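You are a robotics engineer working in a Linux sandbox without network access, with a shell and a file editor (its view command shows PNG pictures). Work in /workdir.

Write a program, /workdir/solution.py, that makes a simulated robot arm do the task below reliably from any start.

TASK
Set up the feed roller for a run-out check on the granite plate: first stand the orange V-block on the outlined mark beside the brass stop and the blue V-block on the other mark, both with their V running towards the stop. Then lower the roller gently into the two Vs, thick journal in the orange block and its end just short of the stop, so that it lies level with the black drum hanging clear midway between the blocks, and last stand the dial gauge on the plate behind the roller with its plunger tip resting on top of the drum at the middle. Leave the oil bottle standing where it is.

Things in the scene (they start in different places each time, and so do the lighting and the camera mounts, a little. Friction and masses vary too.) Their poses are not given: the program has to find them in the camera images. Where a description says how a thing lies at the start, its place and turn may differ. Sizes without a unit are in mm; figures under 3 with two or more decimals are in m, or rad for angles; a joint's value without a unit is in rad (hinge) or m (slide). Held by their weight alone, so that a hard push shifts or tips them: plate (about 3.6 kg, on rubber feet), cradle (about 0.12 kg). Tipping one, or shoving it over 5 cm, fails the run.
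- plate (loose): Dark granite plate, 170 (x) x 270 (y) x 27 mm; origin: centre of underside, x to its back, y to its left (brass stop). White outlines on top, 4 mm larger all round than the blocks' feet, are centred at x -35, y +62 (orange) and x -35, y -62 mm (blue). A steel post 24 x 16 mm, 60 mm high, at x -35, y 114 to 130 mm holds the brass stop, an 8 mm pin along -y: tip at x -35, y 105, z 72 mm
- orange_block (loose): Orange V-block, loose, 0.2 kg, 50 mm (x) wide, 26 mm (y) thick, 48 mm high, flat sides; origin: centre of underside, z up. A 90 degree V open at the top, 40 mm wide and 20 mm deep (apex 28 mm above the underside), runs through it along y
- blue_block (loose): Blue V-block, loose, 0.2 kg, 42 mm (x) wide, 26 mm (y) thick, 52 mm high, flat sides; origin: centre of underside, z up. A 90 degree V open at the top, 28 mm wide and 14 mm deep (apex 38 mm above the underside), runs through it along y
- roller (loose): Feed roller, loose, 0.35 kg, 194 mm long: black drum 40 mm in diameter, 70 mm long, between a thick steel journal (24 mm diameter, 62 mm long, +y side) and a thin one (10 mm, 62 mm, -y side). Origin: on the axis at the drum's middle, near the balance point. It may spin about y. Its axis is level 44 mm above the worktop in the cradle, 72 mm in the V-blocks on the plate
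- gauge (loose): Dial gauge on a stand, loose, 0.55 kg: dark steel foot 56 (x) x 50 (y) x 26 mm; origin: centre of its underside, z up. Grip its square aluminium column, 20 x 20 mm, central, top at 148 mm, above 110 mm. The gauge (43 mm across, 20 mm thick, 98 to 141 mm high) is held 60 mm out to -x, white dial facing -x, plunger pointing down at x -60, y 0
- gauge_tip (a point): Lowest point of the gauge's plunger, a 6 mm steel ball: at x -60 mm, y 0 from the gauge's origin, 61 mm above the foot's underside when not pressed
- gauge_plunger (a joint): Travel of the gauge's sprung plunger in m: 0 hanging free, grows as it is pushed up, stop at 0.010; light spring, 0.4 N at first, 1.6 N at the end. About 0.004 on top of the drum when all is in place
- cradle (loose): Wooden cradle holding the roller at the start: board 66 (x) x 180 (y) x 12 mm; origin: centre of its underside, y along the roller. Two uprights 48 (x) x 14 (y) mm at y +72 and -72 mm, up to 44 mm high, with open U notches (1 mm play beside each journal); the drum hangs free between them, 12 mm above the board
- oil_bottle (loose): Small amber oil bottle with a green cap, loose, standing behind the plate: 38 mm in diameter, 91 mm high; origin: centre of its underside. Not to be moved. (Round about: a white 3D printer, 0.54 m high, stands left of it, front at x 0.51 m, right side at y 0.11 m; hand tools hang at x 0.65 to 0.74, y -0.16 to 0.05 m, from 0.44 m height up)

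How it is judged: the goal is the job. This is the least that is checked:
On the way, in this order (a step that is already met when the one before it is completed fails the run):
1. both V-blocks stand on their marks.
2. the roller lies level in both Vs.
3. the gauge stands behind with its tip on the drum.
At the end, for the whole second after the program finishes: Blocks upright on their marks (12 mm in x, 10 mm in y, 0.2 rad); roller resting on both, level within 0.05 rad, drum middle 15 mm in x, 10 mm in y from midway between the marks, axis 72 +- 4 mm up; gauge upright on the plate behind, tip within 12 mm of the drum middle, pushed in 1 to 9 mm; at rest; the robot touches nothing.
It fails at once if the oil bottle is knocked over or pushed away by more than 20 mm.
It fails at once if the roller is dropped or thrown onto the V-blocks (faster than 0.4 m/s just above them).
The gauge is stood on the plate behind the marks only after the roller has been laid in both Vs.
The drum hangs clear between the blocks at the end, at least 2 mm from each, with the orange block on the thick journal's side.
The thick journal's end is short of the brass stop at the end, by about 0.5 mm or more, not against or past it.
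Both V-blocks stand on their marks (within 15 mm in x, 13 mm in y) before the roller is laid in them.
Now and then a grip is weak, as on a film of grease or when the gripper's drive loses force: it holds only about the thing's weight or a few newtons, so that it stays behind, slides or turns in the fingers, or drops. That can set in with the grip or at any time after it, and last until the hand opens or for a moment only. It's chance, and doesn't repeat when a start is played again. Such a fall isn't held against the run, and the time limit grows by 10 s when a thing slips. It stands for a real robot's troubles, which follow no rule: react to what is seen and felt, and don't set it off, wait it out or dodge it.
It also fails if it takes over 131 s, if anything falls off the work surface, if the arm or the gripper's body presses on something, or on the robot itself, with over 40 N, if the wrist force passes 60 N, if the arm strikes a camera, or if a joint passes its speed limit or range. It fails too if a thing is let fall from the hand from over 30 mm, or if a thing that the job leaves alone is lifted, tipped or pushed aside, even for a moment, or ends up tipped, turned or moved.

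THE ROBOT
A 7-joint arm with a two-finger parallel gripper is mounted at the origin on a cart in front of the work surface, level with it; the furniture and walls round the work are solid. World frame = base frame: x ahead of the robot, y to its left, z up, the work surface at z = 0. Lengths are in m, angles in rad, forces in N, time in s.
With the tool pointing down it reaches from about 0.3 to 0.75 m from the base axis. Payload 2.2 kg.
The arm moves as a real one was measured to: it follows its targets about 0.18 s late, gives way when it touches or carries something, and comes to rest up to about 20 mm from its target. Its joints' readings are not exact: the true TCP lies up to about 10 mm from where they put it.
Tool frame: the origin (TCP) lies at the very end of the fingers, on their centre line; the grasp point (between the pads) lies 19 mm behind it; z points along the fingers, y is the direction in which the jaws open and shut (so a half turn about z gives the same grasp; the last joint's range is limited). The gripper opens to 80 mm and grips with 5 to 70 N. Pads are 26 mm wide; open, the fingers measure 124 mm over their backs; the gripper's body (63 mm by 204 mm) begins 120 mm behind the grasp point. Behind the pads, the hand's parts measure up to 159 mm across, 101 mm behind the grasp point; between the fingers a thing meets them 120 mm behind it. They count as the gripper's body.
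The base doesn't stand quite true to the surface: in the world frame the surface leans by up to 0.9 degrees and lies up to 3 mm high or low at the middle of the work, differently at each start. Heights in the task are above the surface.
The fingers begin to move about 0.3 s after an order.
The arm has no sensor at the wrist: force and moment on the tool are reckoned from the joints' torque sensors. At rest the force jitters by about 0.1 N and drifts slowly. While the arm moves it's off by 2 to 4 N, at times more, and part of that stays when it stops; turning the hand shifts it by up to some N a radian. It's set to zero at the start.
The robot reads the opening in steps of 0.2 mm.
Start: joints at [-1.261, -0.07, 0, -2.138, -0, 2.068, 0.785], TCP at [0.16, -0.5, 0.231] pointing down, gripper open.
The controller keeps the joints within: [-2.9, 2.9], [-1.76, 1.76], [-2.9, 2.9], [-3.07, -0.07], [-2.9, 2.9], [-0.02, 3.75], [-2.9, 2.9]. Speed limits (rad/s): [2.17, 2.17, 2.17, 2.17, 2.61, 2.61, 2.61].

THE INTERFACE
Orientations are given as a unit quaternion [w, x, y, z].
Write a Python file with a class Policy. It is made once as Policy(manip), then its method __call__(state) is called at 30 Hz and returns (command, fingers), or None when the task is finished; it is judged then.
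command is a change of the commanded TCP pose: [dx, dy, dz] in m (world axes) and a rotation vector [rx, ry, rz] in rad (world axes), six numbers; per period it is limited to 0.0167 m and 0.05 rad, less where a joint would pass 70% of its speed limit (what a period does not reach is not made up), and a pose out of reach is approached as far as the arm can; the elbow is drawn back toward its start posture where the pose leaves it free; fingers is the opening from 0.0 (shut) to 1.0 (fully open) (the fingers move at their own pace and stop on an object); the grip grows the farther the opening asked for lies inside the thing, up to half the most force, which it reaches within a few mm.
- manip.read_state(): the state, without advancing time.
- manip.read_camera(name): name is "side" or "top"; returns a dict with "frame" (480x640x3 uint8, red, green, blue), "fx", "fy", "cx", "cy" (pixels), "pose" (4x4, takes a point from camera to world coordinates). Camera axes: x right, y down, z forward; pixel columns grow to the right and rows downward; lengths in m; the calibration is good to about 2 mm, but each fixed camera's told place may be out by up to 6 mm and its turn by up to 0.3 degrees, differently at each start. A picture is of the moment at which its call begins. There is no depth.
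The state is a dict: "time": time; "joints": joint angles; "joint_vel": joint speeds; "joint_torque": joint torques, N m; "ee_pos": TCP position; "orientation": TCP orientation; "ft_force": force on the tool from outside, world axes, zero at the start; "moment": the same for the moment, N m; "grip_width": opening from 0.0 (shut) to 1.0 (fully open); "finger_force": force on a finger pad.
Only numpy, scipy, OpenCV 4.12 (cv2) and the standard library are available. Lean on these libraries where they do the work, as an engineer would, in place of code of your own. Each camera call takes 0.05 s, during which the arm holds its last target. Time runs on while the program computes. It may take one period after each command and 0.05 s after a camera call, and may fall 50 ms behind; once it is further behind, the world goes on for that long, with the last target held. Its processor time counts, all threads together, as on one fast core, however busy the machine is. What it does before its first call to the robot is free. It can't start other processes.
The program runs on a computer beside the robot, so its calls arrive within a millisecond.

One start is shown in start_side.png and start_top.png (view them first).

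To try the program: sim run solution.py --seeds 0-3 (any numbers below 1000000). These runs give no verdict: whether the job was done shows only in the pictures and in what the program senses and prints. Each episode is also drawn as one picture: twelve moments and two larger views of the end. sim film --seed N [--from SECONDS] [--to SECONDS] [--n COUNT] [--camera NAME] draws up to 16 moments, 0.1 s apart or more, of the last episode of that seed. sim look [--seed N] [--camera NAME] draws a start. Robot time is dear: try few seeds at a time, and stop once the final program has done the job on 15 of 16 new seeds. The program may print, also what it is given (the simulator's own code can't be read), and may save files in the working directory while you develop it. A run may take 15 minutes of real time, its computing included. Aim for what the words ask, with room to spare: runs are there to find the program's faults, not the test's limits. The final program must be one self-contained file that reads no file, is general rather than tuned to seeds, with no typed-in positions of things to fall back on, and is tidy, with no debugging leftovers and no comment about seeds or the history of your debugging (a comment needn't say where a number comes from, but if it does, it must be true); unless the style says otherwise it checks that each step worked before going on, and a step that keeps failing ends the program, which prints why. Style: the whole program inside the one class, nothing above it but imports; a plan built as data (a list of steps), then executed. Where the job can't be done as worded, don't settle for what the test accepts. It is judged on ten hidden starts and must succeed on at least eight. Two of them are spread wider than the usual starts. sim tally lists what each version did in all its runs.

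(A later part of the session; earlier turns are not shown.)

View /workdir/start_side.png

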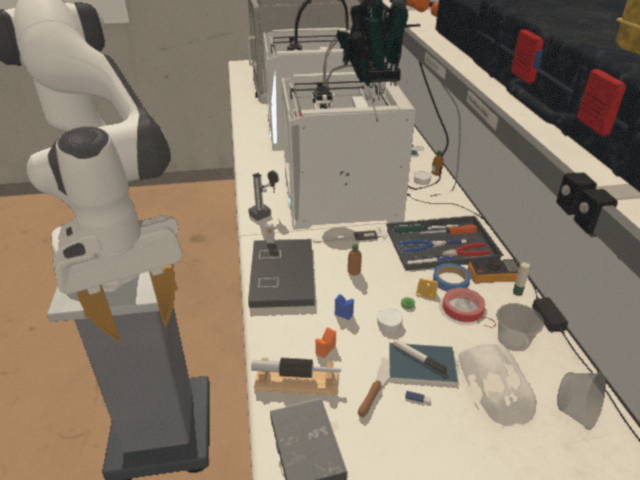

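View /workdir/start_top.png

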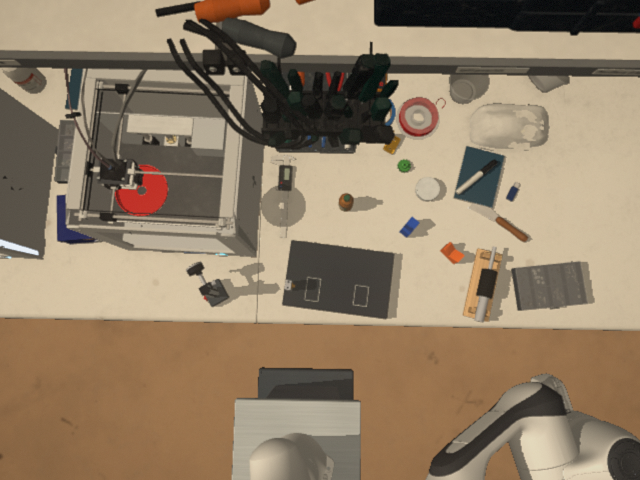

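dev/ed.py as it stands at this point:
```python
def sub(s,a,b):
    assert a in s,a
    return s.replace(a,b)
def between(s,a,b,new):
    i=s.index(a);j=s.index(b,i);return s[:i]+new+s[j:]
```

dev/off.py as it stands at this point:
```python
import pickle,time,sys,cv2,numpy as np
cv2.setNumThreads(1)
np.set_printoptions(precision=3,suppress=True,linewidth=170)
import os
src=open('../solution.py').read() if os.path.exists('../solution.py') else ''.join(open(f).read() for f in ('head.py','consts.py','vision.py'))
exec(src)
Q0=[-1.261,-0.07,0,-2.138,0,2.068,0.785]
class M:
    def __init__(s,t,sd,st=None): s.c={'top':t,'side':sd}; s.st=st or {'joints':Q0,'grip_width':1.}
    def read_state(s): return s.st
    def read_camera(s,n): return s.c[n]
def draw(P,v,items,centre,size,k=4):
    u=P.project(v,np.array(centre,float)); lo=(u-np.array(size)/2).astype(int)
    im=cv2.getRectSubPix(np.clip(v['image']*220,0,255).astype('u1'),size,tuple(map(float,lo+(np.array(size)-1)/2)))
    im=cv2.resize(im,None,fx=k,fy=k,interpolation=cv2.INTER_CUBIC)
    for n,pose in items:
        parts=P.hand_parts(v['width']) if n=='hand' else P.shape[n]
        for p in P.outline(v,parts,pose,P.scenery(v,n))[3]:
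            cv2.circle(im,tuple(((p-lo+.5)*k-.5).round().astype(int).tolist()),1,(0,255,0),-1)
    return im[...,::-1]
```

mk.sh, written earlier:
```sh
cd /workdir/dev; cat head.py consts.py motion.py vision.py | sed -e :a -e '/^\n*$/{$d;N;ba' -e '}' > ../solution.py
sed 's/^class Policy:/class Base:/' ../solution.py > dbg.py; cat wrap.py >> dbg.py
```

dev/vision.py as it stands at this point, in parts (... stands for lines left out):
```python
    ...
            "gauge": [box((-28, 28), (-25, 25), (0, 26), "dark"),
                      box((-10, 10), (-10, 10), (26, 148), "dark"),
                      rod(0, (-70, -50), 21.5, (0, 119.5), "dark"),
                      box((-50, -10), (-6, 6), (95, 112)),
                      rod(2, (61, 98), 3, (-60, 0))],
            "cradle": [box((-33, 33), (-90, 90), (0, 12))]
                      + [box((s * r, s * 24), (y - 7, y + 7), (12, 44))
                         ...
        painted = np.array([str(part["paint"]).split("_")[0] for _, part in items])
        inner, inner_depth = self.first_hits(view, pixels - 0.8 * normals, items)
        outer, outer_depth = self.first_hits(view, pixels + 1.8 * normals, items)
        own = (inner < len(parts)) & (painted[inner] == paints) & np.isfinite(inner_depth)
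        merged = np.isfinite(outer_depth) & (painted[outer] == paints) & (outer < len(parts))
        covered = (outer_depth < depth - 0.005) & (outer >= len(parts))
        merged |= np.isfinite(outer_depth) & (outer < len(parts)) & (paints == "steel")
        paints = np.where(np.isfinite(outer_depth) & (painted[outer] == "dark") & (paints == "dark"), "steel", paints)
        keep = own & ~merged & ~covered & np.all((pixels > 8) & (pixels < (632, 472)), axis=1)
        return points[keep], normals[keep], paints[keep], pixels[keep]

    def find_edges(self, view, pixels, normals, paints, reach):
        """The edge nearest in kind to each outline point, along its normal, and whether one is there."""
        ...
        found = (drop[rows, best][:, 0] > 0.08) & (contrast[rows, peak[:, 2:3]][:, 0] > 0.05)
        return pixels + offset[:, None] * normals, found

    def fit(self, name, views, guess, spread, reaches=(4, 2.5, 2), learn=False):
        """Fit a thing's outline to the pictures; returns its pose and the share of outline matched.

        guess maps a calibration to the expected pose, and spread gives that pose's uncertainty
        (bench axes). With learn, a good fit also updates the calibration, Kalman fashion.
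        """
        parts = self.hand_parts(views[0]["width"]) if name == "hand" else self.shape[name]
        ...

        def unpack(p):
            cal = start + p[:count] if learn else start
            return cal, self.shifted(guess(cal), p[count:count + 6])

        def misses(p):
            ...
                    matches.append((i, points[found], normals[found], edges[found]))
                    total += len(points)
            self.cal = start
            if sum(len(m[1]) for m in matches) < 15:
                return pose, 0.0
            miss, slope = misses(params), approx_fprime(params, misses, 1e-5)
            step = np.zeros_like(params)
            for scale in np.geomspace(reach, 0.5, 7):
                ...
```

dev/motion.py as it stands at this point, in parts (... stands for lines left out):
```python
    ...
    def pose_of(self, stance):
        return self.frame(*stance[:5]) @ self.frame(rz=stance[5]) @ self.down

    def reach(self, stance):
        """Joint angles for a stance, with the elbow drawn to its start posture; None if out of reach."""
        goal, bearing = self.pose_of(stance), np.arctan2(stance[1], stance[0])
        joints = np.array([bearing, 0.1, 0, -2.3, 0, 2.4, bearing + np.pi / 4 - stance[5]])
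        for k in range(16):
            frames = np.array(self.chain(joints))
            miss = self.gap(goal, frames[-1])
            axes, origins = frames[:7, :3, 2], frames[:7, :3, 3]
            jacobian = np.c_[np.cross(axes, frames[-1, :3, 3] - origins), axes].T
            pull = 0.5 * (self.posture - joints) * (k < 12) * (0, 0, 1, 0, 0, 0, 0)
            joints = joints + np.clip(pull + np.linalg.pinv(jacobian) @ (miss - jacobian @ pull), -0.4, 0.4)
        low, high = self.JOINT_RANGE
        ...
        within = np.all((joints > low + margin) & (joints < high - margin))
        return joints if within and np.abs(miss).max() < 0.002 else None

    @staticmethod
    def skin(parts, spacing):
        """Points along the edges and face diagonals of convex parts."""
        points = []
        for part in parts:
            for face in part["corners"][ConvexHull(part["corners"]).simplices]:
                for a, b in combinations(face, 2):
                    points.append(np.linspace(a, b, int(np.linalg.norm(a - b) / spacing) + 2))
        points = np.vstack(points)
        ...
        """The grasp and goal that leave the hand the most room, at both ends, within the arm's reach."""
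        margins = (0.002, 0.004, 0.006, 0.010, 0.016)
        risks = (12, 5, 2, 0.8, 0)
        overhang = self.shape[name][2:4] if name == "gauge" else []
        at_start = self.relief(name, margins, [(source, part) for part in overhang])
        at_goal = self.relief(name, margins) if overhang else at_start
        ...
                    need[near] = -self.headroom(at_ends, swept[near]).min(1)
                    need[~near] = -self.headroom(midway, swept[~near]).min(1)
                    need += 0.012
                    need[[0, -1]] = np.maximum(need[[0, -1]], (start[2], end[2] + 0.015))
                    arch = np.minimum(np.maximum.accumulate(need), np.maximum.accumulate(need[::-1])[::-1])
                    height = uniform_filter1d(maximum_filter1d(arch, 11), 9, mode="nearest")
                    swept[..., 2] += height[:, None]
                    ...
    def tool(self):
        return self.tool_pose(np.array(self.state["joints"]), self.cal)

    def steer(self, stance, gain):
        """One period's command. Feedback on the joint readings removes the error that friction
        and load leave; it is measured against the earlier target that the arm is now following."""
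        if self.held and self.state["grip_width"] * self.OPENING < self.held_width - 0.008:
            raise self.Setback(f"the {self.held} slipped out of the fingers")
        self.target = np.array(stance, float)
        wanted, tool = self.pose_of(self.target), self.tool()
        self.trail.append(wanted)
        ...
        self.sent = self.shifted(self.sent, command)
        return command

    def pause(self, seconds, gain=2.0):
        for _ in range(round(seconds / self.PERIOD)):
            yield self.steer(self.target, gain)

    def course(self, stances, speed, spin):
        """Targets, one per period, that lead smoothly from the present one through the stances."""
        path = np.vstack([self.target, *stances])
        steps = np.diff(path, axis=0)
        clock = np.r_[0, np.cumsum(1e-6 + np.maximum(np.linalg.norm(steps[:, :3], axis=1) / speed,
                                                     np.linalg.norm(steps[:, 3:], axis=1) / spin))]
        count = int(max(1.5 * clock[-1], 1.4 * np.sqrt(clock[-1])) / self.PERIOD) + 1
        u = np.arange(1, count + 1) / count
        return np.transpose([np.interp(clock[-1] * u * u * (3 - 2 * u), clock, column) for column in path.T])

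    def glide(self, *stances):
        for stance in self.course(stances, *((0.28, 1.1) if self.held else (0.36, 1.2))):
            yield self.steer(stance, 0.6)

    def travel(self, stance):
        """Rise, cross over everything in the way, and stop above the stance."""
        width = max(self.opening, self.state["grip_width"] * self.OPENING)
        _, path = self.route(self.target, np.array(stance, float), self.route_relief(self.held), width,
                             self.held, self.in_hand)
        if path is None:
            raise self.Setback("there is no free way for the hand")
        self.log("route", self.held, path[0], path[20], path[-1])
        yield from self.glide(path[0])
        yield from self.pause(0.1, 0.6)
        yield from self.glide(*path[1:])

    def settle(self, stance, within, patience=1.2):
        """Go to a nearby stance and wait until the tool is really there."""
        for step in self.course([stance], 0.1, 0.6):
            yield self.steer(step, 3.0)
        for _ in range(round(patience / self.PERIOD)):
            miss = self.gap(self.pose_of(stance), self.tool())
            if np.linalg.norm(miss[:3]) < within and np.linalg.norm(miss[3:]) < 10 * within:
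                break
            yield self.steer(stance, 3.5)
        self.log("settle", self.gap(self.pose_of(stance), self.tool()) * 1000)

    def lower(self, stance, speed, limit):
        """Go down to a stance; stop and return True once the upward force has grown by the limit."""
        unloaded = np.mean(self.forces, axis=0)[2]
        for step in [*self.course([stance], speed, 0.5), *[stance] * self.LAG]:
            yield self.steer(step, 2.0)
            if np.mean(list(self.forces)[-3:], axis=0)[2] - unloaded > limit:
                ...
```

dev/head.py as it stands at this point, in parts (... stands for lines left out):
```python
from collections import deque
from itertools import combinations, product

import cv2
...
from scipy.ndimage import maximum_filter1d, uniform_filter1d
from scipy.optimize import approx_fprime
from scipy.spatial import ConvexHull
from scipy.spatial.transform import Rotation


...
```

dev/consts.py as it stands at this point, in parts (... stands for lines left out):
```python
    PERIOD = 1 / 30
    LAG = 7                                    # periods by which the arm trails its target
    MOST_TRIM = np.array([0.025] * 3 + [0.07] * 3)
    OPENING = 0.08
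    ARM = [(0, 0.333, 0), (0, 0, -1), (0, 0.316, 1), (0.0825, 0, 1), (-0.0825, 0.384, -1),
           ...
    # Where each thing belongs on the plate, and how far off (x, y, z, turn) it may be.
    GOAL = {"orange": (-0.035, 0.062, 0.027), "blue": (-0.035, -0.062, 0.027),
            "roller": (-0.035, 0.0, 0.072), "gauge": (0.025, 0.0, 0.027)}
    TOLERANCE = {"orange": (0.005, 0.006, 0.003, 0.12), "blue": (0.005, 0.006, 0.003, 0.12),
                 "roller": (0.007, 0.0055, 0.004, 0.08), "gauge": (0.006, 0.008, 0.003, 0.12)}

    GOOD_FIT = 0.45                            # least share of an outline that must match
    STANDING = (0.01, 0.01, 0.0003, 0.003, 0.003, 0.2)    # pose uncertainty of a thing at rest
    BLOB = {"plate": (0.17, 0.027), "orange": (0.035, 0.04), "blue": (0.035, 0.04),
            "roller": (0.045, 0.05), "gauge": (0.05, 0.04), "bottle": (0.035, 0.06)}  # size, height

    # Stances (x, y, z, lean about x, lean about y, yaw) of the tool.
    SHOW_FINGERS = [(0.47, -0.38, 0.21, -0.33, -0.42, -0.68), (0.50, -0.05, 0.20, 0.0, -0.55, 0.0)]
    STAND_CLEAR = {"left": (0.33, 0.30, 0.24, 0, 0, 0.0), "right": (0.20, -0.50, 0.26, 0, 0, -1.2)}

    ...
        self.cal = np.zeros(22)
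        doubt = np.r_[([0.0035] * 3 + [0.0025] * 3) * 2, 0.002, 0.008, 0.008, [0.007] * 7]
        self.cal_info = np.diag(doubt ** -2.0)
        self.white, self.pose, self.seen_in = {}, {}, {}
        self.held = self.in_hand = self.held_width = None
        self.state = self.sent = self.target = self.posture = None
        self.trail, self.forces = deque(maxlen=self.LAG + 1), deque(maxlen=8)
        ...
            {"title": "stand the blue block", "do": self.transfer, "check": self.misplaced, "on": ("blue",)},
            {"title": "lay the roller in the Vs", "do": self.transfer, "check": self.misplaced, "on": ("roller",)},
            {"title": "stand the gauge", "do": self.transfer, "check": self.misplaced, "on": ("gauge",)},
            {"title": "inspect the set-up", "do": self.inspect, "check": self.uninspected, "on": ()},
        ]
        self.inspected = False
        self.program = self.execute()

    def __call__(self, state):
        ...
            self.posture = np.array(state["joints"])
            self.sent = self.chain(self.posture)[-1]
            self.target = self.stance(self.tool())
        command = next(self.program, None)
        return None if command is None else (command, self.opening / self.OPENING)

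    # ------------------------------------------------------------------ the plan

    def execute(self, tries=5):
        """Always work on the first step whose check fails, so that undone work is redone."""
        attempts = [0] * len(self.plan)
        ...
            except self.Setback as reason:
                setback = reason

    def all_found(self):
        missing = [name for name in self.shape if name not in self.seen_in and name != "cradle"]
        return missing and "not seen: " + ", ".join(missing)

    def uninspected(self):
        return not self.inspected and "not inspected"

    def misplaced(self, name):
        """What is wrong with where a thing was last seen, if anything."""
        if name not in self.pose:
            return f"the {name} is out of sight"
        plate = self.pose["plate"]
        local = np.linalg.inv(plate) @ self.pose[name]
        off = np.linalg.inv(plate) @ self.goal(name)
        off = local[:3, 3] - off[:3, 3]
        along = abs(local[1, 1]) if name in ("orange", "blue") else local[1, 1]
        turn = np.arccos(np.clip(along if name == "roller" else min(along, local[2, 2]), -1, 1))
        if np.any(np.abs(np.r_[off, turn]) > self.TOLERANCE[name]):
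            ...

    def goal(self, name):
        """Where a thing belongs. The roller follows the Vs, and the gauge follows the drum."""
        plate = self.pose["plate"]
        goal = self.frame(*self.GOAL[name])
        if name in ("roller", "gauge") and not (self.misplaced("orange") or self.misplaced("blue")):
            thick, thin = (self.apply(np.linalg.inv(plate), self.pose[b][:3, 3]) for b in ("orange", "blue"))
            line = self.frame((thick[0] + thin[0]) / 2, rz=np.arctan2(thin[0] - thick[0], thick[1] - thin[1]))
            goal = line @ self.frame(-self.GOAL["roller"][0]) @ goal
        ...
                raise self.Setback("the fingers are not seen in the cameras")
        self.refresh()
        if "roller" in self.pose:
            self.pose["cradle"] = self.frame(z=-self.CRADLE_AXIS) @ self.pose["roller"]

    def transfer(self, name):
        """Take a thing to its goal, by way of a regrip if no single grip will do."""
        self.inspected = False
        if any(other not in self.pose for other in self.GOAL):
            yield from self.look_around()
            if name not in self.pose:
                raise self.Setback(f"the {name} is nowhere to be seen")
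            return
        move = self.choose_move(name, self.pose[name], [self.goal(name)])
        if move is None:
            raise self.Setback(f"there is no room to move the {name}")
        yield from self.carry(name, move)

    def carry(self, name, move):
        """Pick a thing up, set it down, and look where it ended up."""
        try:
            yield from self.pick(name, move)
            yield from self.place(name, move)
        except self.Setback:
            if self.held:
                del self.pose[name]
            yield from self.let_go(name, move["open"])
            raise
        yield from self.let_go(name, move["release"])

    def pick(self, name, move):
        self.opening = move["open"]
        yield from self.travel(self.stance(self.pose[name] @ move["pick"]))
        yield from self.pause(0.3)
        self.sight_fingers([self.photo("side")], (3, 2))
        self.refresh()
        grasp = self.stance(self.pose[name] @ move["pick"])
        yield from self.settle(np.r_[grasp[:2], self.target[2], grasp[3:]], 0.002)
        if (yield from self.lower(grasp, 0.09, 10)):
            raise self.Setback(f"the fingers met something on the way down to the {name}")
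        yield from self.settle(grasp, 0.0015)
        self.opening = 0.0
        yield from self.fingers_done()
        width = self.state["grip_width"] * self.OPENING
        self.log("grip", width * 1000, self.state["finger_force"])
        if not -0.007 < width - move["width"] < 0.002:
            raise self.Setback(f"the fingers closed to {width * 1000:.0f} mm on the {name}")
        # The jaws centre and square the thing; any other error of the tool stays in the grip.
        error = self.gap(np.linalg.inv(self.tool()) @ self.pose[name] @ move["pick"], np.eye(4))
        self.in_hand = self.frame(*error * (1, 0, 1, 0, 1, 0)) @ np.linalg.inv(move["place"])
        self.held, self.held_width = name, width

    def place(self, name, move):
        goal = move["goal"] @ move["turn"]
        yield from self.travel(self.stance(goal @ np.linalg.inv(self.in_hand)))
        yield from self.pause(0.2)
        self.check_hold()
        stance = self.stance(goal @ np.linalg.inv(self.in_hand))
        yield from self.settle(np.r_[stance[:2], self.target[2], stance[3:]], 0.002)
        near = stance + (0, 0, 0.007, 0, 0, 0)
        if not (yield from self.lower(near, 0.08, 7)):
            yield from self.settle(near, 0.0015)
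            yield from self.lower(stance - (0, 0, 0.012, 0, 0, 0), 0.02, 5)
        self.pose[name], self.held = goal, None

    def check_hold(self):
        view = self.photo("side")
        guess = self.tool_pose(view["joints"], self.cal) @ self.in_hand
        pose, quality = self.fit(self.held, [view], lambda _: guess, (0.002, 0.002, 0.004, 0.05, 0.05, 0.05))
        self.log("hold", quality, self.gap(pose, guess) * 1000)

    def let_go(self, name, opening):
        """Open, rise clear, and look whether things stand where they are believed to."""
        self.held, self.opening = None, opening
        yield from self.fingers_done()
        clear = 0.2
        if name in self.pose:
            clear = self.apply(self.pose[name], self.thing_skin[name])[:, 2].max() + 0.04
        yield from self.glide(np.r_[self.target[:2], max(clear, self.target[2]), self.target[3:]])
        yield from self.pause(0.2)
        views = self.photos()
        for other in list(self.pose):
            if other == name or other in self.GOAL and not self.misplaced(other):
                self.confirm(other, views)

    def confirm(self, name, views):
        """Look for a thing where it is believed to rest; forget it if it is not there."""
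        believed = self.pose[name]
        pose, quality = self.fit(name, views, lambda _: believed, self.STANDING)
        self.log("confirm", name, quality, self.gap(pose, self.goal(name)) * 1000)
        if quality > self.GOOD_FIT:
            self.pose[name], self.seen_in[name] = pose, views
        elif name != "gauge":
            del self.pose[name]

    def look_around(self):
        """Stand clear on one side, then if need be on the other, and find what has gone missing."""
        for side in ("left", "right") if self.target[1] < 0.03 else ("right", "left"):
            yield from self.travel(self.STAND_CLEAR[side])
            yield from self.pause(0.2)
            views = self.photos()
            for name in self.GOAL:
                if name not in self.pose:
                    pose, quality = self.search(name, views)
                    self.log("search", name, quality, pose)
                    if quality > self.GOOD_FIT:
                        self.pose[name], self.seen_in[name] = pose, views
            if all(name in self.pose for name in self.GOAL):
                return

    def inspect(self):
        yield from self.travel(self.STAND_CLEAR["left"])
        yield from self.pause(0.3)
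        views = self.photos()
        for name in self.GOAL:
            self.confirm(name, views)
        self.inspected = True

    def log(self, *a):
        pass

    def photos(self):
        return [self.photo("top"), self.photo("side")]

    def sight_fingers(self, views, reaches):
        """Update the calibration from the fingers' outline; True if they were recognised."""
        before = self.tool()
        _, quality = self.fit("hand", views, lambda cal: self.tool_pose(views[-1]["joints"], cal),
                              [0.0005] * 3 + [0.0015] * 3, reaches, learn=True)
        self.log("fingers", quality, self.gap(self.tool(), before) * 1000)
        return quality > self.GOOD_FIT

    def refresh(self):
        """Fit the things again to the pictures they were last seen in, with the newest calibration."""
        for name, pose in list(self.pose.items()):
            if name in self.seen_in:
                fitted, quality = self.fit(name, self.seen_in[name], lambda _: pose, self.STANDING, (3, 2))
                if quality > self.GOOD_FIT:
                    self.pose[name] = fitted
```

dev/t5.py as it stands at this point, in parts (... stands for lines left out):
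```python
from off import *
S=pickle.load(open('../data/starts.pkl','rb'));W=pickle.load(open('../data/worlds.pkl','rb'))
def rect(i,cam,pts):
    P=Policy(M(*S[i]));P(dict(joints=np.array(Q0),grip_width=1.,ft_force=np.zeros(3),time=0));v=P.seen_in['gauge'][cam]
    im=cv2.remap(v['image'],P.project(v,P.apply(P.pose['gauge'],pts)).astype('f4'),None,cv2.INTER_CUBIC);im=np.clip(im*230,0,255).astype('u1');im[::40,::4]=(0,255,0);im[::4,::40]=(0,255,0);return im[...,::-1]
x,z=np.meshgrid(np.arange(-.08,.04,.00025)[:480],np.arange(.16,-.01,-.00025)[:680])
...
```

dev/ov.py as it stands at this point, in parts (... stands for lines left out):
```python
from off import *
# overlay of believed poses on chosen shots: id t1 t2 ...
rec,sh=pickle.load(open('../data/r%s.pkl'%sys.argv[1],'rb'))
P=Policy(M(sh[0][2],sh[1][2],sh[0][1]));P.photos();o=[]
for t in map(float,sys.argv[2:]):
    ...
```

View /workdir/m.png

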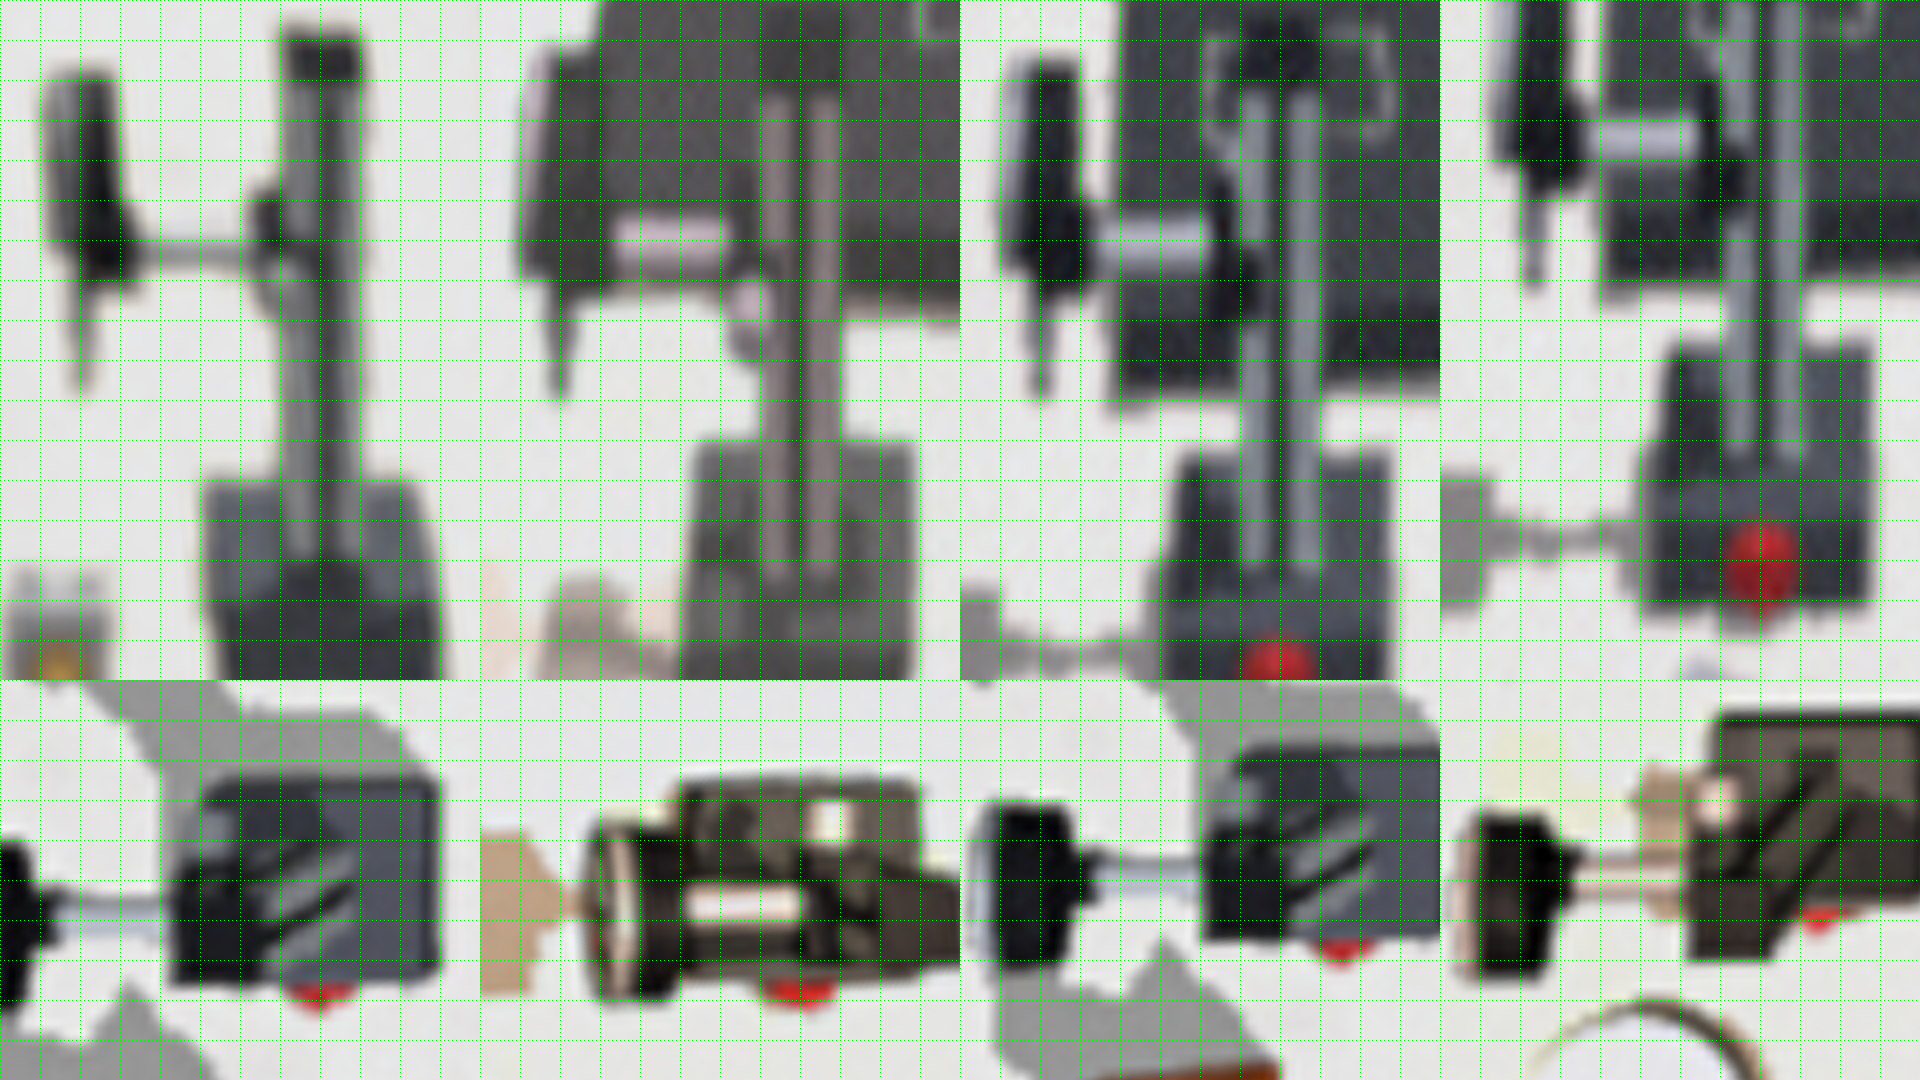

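```bash
cd /workdir/dev; python3 - <<'E'
from ed import *
s=open('vision.py').read()
s=sub(s,'''                      box((-50, -10), (-6, 6), (95, 112)),
                      rod(2, (61, 98), 3, (-60, 0))],''','''                      box((-18, -10), (-11, 24), (88, 108)),
                      rod(0, (-47, -18), 5.5, (0, 99), "steel"),
                      rod(2, (61, 98), 3, (-60, 0)),
                      rod(1, (-30, -25), 9, (0, 15), "orange")],''')
s=between(s,'        own = (inner','        keep = own','''        own = (inner < len(parts)) & (painted[inner] == paints) & np.isfinite(inner_depth)
        behind = np.where(np.isfinite(outer_depth), painted[outer], "")
        adjoining = np.isfinite(outer_depth) & (outer < len(parts)) & (outer_depth < depth + 0.04)
        merged = np.where(np.isin(paints, ("dark", "steel")), adjoining, behind == paints)
        merged &= ~((paints == "dark") & (behind == "steel"))
        covered = (outer_depth < depth - 0.005) & ((outer >= len(parts)) | (behind == "None"))
        paints = np.where((behind == "dark") & (paints == "dark"), "steel", paints)
''')
s=sub(s,'''        guess maps a calibration to the expected pose, and spread gives that pose's uncertainty
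        (bench axes). With learn, a good fit also updates the calibration, Kalman fashion.''','''        guess maps a calibration to the expected pose, and spread gives that pose's uncertainty
        along the given axes. With learn, a good fit also updates the calibration, Kalman fashion.''')
s=sub(s,"reaches=(4, 2.5, 2), learn=False):","reaches=(4, 2.5, 2), learn=False, axes=np.eye(3)):")
s=sub(s,"self.shifted(guess(cal), p[count:count + 6])","self.shifted(guess(cal), (p[count:count + 6].reshape(2, 3) @ axes.T).ravel())")
s=sub(s,'''            if sum(len(m[1]) for m in matches) < 15:
                return pose, 0.0
''','''            if sum(len(m[1]) for m in matches) < 15:
                return pose, 0.0
''')
open('vision.py','w').write(s)

s=open('motion.py').read()
s=sub(s,"self.shape[name][2:4]","self.shape[name][2:5]")
s=sub(s,'''            axes, origins = frames[:7, :3, 2], frames[:7, :3, 3]
            jacobian = np.c_[np.cross(axes, frames[-1, :3, 3] - origins), axes].T
''','''            jacobian = self.jacobian(frames)
''')
s=sub(s,"frames = np.array(self.chain(joints))","frames = self.chain(joints)")
s=sub(s,'''    def reach(self''','''    @staticmethod
    def jacobian(frames):
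        frames = np.array(frames)
        axes, origins = frames[:7, :3, 2], frames[:7, :3, 3]
        return np.c_[np.cross(axes, frames[-1, :3, 3] - origins), axes].T

    def reach(self''')
s=sub(s,'''                    need[[0, -1]] = np.maximum(need[[0, -1]], (start[2], end[2] + 0.015))
''','''                    need = np.maximum(need, start[2] + share[:, 0] * (end[2] + 0.015 - start[2]))
''')
s=between(s,'    def steer(','        self.target = np.array(stance','''    def steer(self, stance, gain):
        """One period's command. Feedback on the joint readings removes the error that friction
        and load leave; it is measured against the earlier target that the arm is now following."""
        if self.held:
            self.feel_grip()
''')
s=sub(s,'''    def pause(self''','''    def feel_grip(self):
        """The pads give a little, so a thing that shifts between them changes the opening."""
        width = self.state["grip_width"] * self.OPENING
        if width < self.held_width - 0.008:
            raise self.Setback(f"the {self.held} slipped out of the fingers")
        if abs(width - self.held_width) > 0.0009:
            self.slipped = True

    def pause(self''')
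s=between(s,'    def course(','    def settle(','''    def course(self, stances, speed, spin):
        """Targets, one per period, that lead smoothly from the present one through the stances.
        The pace drops wherever a joint would otherwise have to turn fast."""
        path = np.vstack([self.target, *stances])
        steps = np.diff(path, axis=0)
        clock = np.r_[0, np.cumsum(1e-6 + np.maximum(np.linalg.norm(steps[:, :3], axis=1) / speed,
                                                     np.linalg.norm(steps[:, 3:], axis=1) / spin))]

        def at(u):
            return np.array([np.interp(clock[-1] * u * u * (3 - 2 * u), clock, column) for column in path.T])

        u, stride = 0.0, min(1.0, self.PERIOD / max(1.5 * clock[-1], 1.4 * np.sqrt(clock[-1])))
        while u < 1:
            twist = self.gap(self.pose_of(at(min(u + stride, 1))), self.pose_of(at(u))) / self.PERIOD
            ahead = self.state["joints"] + 0.15 * np.asarray(self.state["joint_vel"])
            rates = np.linalg.pinv(self.jacobian(self.chain(ahead))) @ twist
            u = min(u + stride / np.clip(np.abs(rates / self.JOINT_PACE).max(), 1, 6), 1)
            yield at(u)

    def glide(self, *stances):
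        """Move through the stances; stops short if the thing in the hand is felt to slip."""
        for stance in self.course(stances, *((0.28, 1.0) if self.held else (0.36, 1.1))):
            yield self.steer(stance, 0.6)
            if self.held and self.slipped:
                return

    def travel(self, stance):
        """Rise, cross over everything in the way, and stop above the stance."""
        width = max(self.opening, self.state["grip_width"] * self.OPENING)
        _, path = self.route(self.target, np.array(stance, float), self.route_relief(self.held), width,
                             self.held, self.in_hand)
        if path is None:
            raise self.Setback("there is no free way for the hand")
        self.log("route", self.held, path[0], path[20], path[-1])
        yield from self.glide(path[0])
        yield from self.pause(0.1, 0.6)
        if not (self.held and self.slipped):
            yield from self.glide(*path[1:])

''')
s=sub(s,'''        self.log("settle", self.gap(self.pose_of(stance), self.tool()) * 1000)
''','''        self.log("settle", self.gap(self.pose_of(stance), self.tool()) * 1000)
''')
s=between(s,'    def settle(','    def lower(','''    def settle(self, stance, within):
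        """Go to a nearby stance and wait until the tool is really there; the longer that takes,
        the more error is accepted. Returns False if the tool stays well off."""
        for step in self.course([stance], 0.1, 0.6):
            yield self.steer(step, 3.0)
        for allowed in np.r_[np.full(25, within), np.linspace(within, 0.005, 50)]:
            miss = self.gap(self.pose_of(stance), self.tool())
            if np.linalg.norm(miss[:3]) < allowed and np.linalg.norm(miss[3:]) < 10 * allowed:
                self.log("settle", miss * 1000)
                return True
            yield self.steer(stance, 3.5)
        self.log("UNSETTLED", miss * 1000)
        return False

''')
s=sub(s,"[*self.course([stance], speed, 0.5), *[stance] * self.LAG]","chain(self.course([stance], speed, 0.5), [stance] * self.LAG)")
open('motion.py','w').write(s)
s=open('head.py').read();s=sub(s,"import combinations","import chain, combinations");open('head.py','w').write(s)

s=open('consts.py').read()
s=sub(s,"MOST_TRIM = np.array([0.025] * 3 + [0.07] * 3)","MOST_TRIM = np.array([0.08] * 3 + [0.3] * 3)\n    JOINT_PACE = np.array([1.1] * 4 + [1.3, 1.3, 1.5])   # rad/s, well below the controller's cap")
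s=sub(s,"[(0.47, -0.38, 0.21, -0.33, -0.42, -0.68), (0.50, -0.05, 0.20, 0.0, -0.55, 0.0)]","[(0.47, -0.38, 0.21, -0.31, -0.39, -0.68), (0.50, -0.05, 0.21, 0.0, -0.5, 0.0)]")
s=between(s,"    TOLERANCE =","\n\n    GOOD_FIT",'''    TOLERANCE = {"orange": (0.007, 0.006, 0.003, 0.13), "blue": (0.007, 0.006, 0.003, 0.13),
                 "roller": (0.008, 0.0055, 0.004, 0.06), "gauge": (0.007, 0.007, 0.003, 0.15)}
    TIME_LIMIT, SLIP_BONUS, MOVE_TIME = 131.0, 10.0, 12.0''')
s=sub(s,"        self.white, self.pose, self.seen_in = {}, {}, {}\n","        self.white, self.pose, self.seen_in, self.home = {}, {}, {}, {}\n        self.glimpsed = set()                  # things last seen with the arm partly in the way\n        self.slipped, self.deadline = False, self.TIME_LIMIT\n")
s=between(s,"    def execute(","    def all_found",'''    def execute(self, tries=8):
        """Always work on the first step whose check fails, so that undone work is redone."""
        attempts = [0] * len(self.plan)
        setback = None
        while True:
            faults = ((i, step["check"](*step["on"])) for i, step in enumerate(self.plan))
            index, fault = next(((i, f) for i, f in faults if f), (None, None))
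            if index is None:
                print("Done: the roller is set up for the run-out check.")
                return
            step = self.plan[index]
            if attempts[index] == tries or self.state["time"] > self.deadline - self.MOVE_TIME:
                why = "it keeps failing" if attempts[index] == tries else "time is short"
                print(f"Stopping, as {why}; still to {step['title']}: {setback or fault}.")
                return
            if attempts[index]:
                print(f"{self.state['time']:.0f} s: again to {step['title']}: {setback or fault}.")
            attempts[index] += 1
            setback = None
            try:
                yield from step["do"](*step["on"])
            except self.Setback as reason:
                setback = reason

''')
s=between(s,"    def uninspected","    def misplaced",'''    def uninspected(self):
        return self.glimpsed and "not yet seen clearly"

''')
s=sub(s,"        self.inspected = False\n        self.program","        self.program")
s=sub(s,'"do": self.inspect','"do": self.look_around')
s=sub(s,'''        plate = self.pose["plate"]
        local = np.linalg.inv(plate) @ self.pose[name]
        off = np.linalg.inv(plate) @ self.goal(name)
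        off = local[:3, 3] - off[:3, 3]
''','''        local = np.linalg.inv(self.goal(name)) @ self.pose[name]
        off = local[:3, 3]
''')
s=sub(s,'''            self.pose["cradle"] = self.frame(z=-self.CRADLE_AXIS) @ self.pose["roller"]
''','''            self.pose["cradle"] = self.frame(z=-self.CRADLE_AXIS) @ self.pose["roller"]
        self.home = dict(self.pose)
''')
s=between(s,"    def transfer(","    def log(",'''    def transfer(self, name):
        """Take a thing to its goal. A doubtful scene is looked at first, and whatever should come
        later but is already on the plate is taken off again."""
        if name in self.glimpsed or any(other not in self.pose for other in self.GOAL):
            yield from self.look_around()
            return
        order = list(self.GOAL)
        for later in ("gauge", "roller"):
            if order.index(later) > order.index(name) and self.in_the_way(later, name):
                yield from self.relocate(later, self.home[later])
                return
        yield from self.relocate(name, self.goal(name))

    def in_the_way(self, other, name):
        """Whether a thing off the bench lies close to another one or to that one's goal."""
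        if np.linalg.norm((self.pose[other] - self.home[other])[:3, 3]) < 0.02:
            return False
        points = self.apply(self.pose[other], self.thing_skin[other])[:, :2]
        return any(cdist(points, self.apply(pose, self.thing_skin[name])[:, :2]).min() < 0.02
                   for pose in (self.pose[name], self.goal(name)))

    def relocate(self, name, goal):
        """Move a thing to a goal or, if no single grip will do, to a stop from which one does."""
        move = self.choose_move(name, self.pose[name], [goal])
        if move is None:
            for stop in self.stops(name):
                move = self.choose_move(name, self.pose[name], [stop])
                if move and self.choose_move(name, stop, [goal]):
                    break
            else:
                raise self.Setback(f"there is no room to move the {name}")
        try:
            yield from self.pick(name, move)
            yield from self.place(name, move)
        except self.Setback:
            yield from self.let_go(name, move["open"])
            raise
        yield from self.let_go(name, move["release"])

    def stops(self, name):
        """Free places, on the back of the plate or where a block stood, to set a thing down for a regrip."""
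        if name == "roller":
            return [self.home[name]]
        ways = [np.eye(4)] if name == "gauge" else [np.eye(4), self.frame(y=0.025, z=0.013, rx=np.pi / 2)]
        spots = [self.pose["plate"] @ self.frame(0.04, y, self.PLATE_TOP) for y in (-0.07, 0.03)]
        spots += [self.frame(*self.home[block][:2, 3]) for block in ("orange", "blue")]
        heights, = self.relief(name, [0.008])
        poses = [spot @ self.frame(rz=k * np.pi / 2) @ way for way, spot, k in product(ways, spots, range(4))]
        return [pose for pose in poses if self.headroom(heights, self.apply(pose, self.thing_skin[name])).min() > -0.002]

    def pick(self, name, move):
        self.opening = move["open"]
        yield from self.travel(self.stance(self.pose[name] @ move["pick"]))
        yield from self.pause(0.3)
        self.sight_fingers([self.photo("side")], (3, 2))
        self.refresh()
        grasp = self.stance(self.pose[name] @ move["pick"])
        if not (yield from self.settle(np.r_[grasp[:2], self.target[2], grasp[3:]], 0.002)):
            raise self.Setback(f"the hand does not come to rest above the {name}")
        if (yield from self.lower(grasp, 0.09, 10)) or not (yield from self.settle(grasp, 0.0015)):
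            raise self.Setback(f"the fingers met something on the way down to the {name}")
        self.opening = 0.0
        yield from self.fingers_done()
        width = self.state["grip_width"] * self.OPENING
        self.log("grip", width * 1000, self.state["finger_force"])
        if not -0.007 < width - move["width"] < 0.002:
            raise self.Setback(f"the fingers closed to {width * 1000:.0f} mm on the {name}")
        if self.state["finger_force"] < self.FIRM_GRIP:
            raise self.Setback(f"the grip on the {name} is weak")
        # The jaws centre and square the thing; any other error of the tool stays in the grip.
        error = self.gap(np.linalg.inv(self.tool()) @ self.pose[name] @ move["pick"], np.eye(4))
        self.in_hand = self.frame(*error * (1, 0, 1, 0, 1, 0)) @ np.linalg.inv(move["place"])
        self.held, self.held_width, self.slipped = name, width, False

    def place(self, name, move):
        """Carry the held thing over its goal and lower it until it is felt to land. Whenever it
        slips, see how it now sits in the fingers and aim again."""
        goal = move["goal"] @ move["turn"]
        for _ in range(8):
            stance = self.stance(goal @ np.linalg.inv(self.in_hand))
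            if np.linalg.norm(stance[:2] - self.target[:2]) > 0.012 or np.abs(stance - self.target)[3:].max() > 0.15:
                yield from self.travel(stance)
            yield from self.pause(0.2)
            if self.check_hold():
                continue
            yield from self.settle(np.r_[stance[:2], self.target[2], stance[3:]], 0.002)
            near = stance + (0, 0, 0.007, 0, 0, 0)
            landed = not self.slipped and (yield from self.lower(near, 0.08, 7))
            if not (landed or self.slipped):
                yield from self.settle(near, 0.0015)
            if landed or not self.slipped:
                break
        else:
            stance, landed = self.target * (1, 1, 0, 1, 1, 1) + (0, 0, stance[2], 0, 0, 0), False
        if not landed:
            self.held = None
            yield from self.lower(stance - (0, 0, 0.012, 0, 0, 0), 0.02, 5)
        self.pose[name], self.held = goal, None

    def check_hold(self):
        """See how the thing sits in the fingers. True if it has slipped or shifted."""
        views, slipped = self.photos()[::-1], self.slipped
        self.held_width, self.slipped = self.state["grip_width"] * self.OPENING, False
        tool = self.tool_pose(views[0]["joints"], self.cal)
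        down = tool[2, :3] * (-1, 0, -1)
        spread = np.r_[0.0015 + 0.005 * np.abs(down), 0.01, 0.15, 0.01]
        fits = []
        for slide, turn in product((0, 0.01), (0, 0.3, -0.3, 0.6, -0.6, 0.9, -0.9)):
            guess = tool @ self.frame(*slide * down + (0, 0, -0.012), ry=turn) @ self.frame(z=0.012) @ self.in_hand
            pose, quality = self.fit(self.held, views, lambda _: guess, spread, axes=tool[:3, :3])
            fits.append((quality - 0.12 * abs(turn) - 3 * slide, pose))
            if quality > 0.7 and not slipped:
                break
        quality, pose = max(fits, key=lambda item: item[0])
        change = self.gap(np.linalg.inv(tool) @ pose, self.in_hand) * (1, 0, 1, 0, 1, 0)
        shifted = quality > self.GOOD_FIT and (np.linalg.norm(change[:3]) > 0.004 or abs(change[4]) > 0.1)
        self.log("hold", quality, change * 1000, len(fits), slipped, shifted)
        if shifted or slipped and quality > self.GOOD_FIT:
            self.in_hand = self.shifted(self.in_hand, change)
        return shifted or slipped

    def let_go(self, name, opening):
        """Open, rise clear, and look whether the thing stands where it is believed to."""
        if self.held:
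            del self.pose[name]
            self.deadline += self.SLIP_BONUS
        self.held, self.opening = None, opening
        yield from self.fingers_done()
        clear = 0.2
        if name in self.pose:
            clear = self.apply(self.pose[name], self.thing_skin[name])[:, 2].max() + 0.04
        yield from self.glide(np.r_[self.target[:2], max(clear, self.target[2]), self.target[3:]])
        yield from self.pause(0.2)
        self.glimpsed.add(name)
        if name in self.pose and not self.confirm(name, self.photos()):
            del self.pose[name]

    def confirm(self, name, views):
        """Look for a thing close to where it is believed to rest."""
        believed = self.pose[name]
        pose, quality = self.fit(name, views, lambda _: believed, self.STANDING)
        self.log("confirm", name, quality, self.gap(pose, self.goal(name)) * 1000)
        if quality > self.SURE_FIT:
            self.pose[name], self.seen_in[name] = pose, views
        return quality > self.SURE_FIT

    def look_around(self):
        """Stand clear on one side, and if need be on the other, and find every thing afresh."""
        wanted = list(self.GOAL)
        for side in ("left", "right") if self.target[1] < 0.05 else ("right", "left"):
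            yield from self.travel(self.STAND_CLEAR[side])
            yield from self.pause(0.2)
            views = self.photos()
            for name in list(wanted):
                if side == "left" and name in self.pose and self.pose[name][1, 3] > 0.1:
                    wanted.remove(name)
                elif name in self.pose and self.confirm(name, views):
                    wanted.remove(name)
            for name in list(wanted):
                self.pose.pop(name, None)
            for name in list(wanted):
                pose, quality = self.search(name, views)
                self.log("search", name, quality, pose)
                if quality > self.SURE_FIT:
                    self.pose[name], self.seen_in[name] = pose, views
                    wanted.remove(name)
            if not wanted:
                self.glimpsed.clear()
                return
        raise self.Setback("not found: " + ", ".join(wanted))

''')
s=sub(s,"    GOOD_FIT = 0.45                            # least share of an outline that must match","    FIRM_GRIP = 25.0                           # N; a sound grip gives 35\n    GOOD_FIT, SURE_FIT = 0.45, 0.5             # least share of an outline that must match")
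open('consts.py','w').write(s)
s=open('head.py').read();s=sub(s,"from scipy.spatial.transform","from scipy.spatial.distance import cdist\nfrom scipy.spatial.transform");open('head.py','w').write(s)
E
sed -i 's/ft_force=np.zeros(3),time=0/ft_force=np.zeros(3),time=0,joint_vel=np.zeros(7)/' t*.py
sh mk.sh; cat > t6.py <<'E'
from off import *
S=pickle.load(open('../data/starts.pkl','rb'));W=pickle.load(open('../data/worlds.pkl','rb'))
for i,(t,s) in enumerate(S):
    P=Policy(M(t,s));P(dict(joints=np.array(Q0),grip_width=1.,ft_force=np.zeros(3),time=0,joint_vel=np.zeros(7)))
    print(i,*['%s %.2f %.1f %.2f|'%(n,P.fit(n,P.seen_in[n],lambda _:P.pose[n],P.STANDING)[1],np.linalg.norm(P.gap(P.pose[n],W[i][n])[:3])*1e3,P.gap(P.pose[n],W[i][n])[5]) for n in P.seen_in])
for k,tt in ((3723582,59),(3723582,61.3),(3370448,71.7)):
    rec,sh=pickle.load(open('../data/r%s.pkl'%k,'rb'));P=Policy(M(sh[0][2],sh[1][2],sh[0][1]));P.photos();V=[]
    for n,st,c,cal,pose,held,ih in sh:
        if abs(st['time']-tt)<.2: P.manip=M(c,c,st);V.append(P.photo(n));P.cal=cal;P.pose=dict(pose)
    P.log=print
    for n in P.GOAL:P.confirm(n,V)
E
OMP_NUM_THREADS=1 python3 t6.py
```

```text
0 plate 0.94 0.0 0.00| roller 0.80 0.0 0.00| orange 0.94 0.0 0.00| blue 0.97 0.0 0.00| bottle 0.81 0.0 0.00| gauge 0.69 0.2 -0.00|
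1 plate 0.99 0.0 0.00| roller 0.77 0.0 0.00| orange 0.91 0.0 0.00| blue 0.96 0.0 0.00| bottle 0.75 0.0 0.00| gauge 0.82 0.4 -0.00|
2 plate 1.00 0.0 0.00| roller 0.72 0.0 0.00| orange 0.97 0.0 0.00| blue 0.96 0.0 0.00| bottle 0.75 0.0 0.00| gauge 0.82 0.8 -0.00|
3 plate 0.97 0.0 0.00| roller 0.80 0.0 0.00| orange 0.92 0.0 0.00| blue 0.97 0.0 0.00| bottle 0.78 0.0 0.00| gauge 0.67 0.0 -0.00|
4 plate 0.99 0.0 0.00| roller 0.76 0.0 0.00| orange 0.99 0.0 0.00| blue 0.99 0.0 0.00| bottle 0.81 0.0 0.00| gauge 0.78 0.1 -0.00|
5 plate 0.98 0.0 0.00| roller 0.70 0.0 0.00| orange 0.96 0.0 0.00| blue 0.96 0.0 0.00| bottle 0.71 0.0 0.00| gauge 0.84 0.1 -0.00|
6 plate 1.00 0.0 0.00| roller 0.70 0.0 0.00| orange 0.97 0.0 0.00| blue 0.99 0.0 0.00| bottle 0.81 0.0 0.00| gauge 0.72 0.1 0.00|
7 plate 1.00 0.0 0.00| roller 0.74 0.0 0.00| orange 0.98 0.0 0.00| blue 0.95 0.0 0.00| bottle 0.79 0.0 0.00| gauge 0.85 0.5 0.00|
8 plate 0.98 0.0 -0.00| roller 0.70 0.0 0.00| orange 0.95 0.0 0.00| blue 0.94 0.0 -0.00| bottle 0.83 0.1 0.14| gauge 0.88 0.2 -0.00|
9 plate 0.98 0.0 0.00| roller 0.75 0.0 0.00| orange 0.95 0.0 0.00| blue 0.96 0.0 0.00| bottle 0.80 0.0 0.00| gauge 0.85 0.6 -0.00|
10 plate 0.98 0.0 0.00| roller 0.76 0.0 0.00| orange 0.90 0.0 0.00| blue 1.00 0.0 0.00| bottle 0.76 0.0 0.00| gauge 0.81 0.1 -0.00|
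11 plate 1.00 0.0 0.00| roller 0.76 0.0 0.00| orange 0.94 0.0 0.00| blue 0.98 0.0 0.00| bottle 0.78 0.0 0.00| gauge 0.69 0.0 -0.01|
12 plate 1.00 0.0 0.00| roller 0.65 0.0 0.00| orange 0.98 0.0 0.00| blue 1.00 0.0 0.00| bottle 0.78 0.0 0.00| gauge 0.67 0.2 -0.00|
13 plate 0.98 0.0 0.00| roller 0.77 0.0 0.00| orange 0.97 0.0 0.00| blue 0.99 0.0 0.00| bottle 0.76 0.0 0.00| gauge 0.80 0.4 0.00|
14 plate 1.00 0.0 0.00| roller 0.70 0.0 0.00| orange 0.98 0.0 0.00| blue 0.98 0.0 0.00| bottle 0.78 0.0 0.00| gauge 0.78 0.6 -0.00|
15 plate 0.98 0.0 0.00| roller 0.70 0.0 0.00| orange 0.96 0.0 0.00| blue 0.98 0.0 0.00| bottle 0.80 0.0 0.00| gauge 0.82 0.5 0.00|
16 plate 0.92 0.0 0.00| roller 0.83 0.0 0.00| orange 0.98 0.0 0.00| blue 0.94 0.0 0.00| bottle 0.75 0.0 0.00| gauge 0.79 0.1 0.00|
17 plate 1.00 0.0 0.00| roller 0.67 0.0 0.00| orange 0.95 0.0 0.00| blue 0.98 0.0 0.00| bottle 0.79 0.0 0.00| gauge 0.68 0.1 -0.01|
18 plate 0.99 0.0 0.00| roller 0.75 0.0 0.00| orange 0.91 0.0 0.00| blue 0.97 0.0 0.00| bottle 0.72 0.0 0.00| gauge 0.66 0.0 -0.01|
19 plate 1.00 0.0 0.00| roller 0.72 0.0 0.00| orange 0.97 0.0 0.00| blue 0.93 0.0 0.00| bottle 0.74 0.0 0.00| gauge 0.64 0.3 -0.00|
20 plate 0.90 0.0 0.00| roller 0.79 0.0 0.00| orange 0.92 0.0 0.00| blue 0.94 0.0 0.00| bottle 0.80 0.0 0.00| gauge 0.75 0.2 -0.00|
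21 plate 0.84 0.0 0.00| roller 0.74 0.0 0.00| orange 0.90 0.0 0.00| blue 0.93 0.0 0.00| bottle 0.64 0.0 0.00| gauge 0.64 1.0 -0.00|
22 plate 1.00 0.0 0.00| roller 0.77 0.0 0.00| orange 0.89 0.0 0.00| blue 0.87 0.0 0.00| bottle 0.79 0.0 0.00| gauge 0.79 0.1 0.00|
23 plate 0.97 0.0 0.00| roller 0.72 0.1 0.00| orange 0.96 0.1 0.00| blue 0.86 0.1 -0.00| bottle 0.78 0.1 0.00| gauge 0.67 0.2 -0.01|
confirm orange 1.0 [ 0.434 -1.187  0.412  7.648  1.905 20.109]
confirm blue 0.975 [   1.194   -1.193   -0.309   -4.052   40.944 3105.538]
confirm roller 0.7142857142857143 [-0.025 -0.782 -0.033  2.054  0.537  4.265]
confirm gauge 0.6528925619834711 [-3.224  0.729 -0.03   1.407 -0.918  1.884]
confirm orange 0.98 [ 0.444  1.069  0.391  7.394  1.628 -2.349]
confirm blue 0.9452054794520548 [   1.339   -2.596   -0.279   -4.689   40.968 3120.022]
confirm roller 0.8941798941798942 [-0.339  0.305 -0.073  2.166  0.562  5.648]
confirm gauge 0.6396761133603239 [-2.721  2.468 -0.053  3.653 -0.083 20.309]
confirm orange 0.7894736842105263 [  0.464  -1.325   0.238   8.662   0.492 158.141]
confirm blue 1.0 [-0.499  0.113 -0.455  4.356  0.555 64.836]
confirm roller 0.8 [-0.605  3.368 -0.271  3.258  0.68  -1.776]
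confirm gauge 0.6343283582089553 [-6.301  2.698 -0.104  0.965  0.166 44.001]
```

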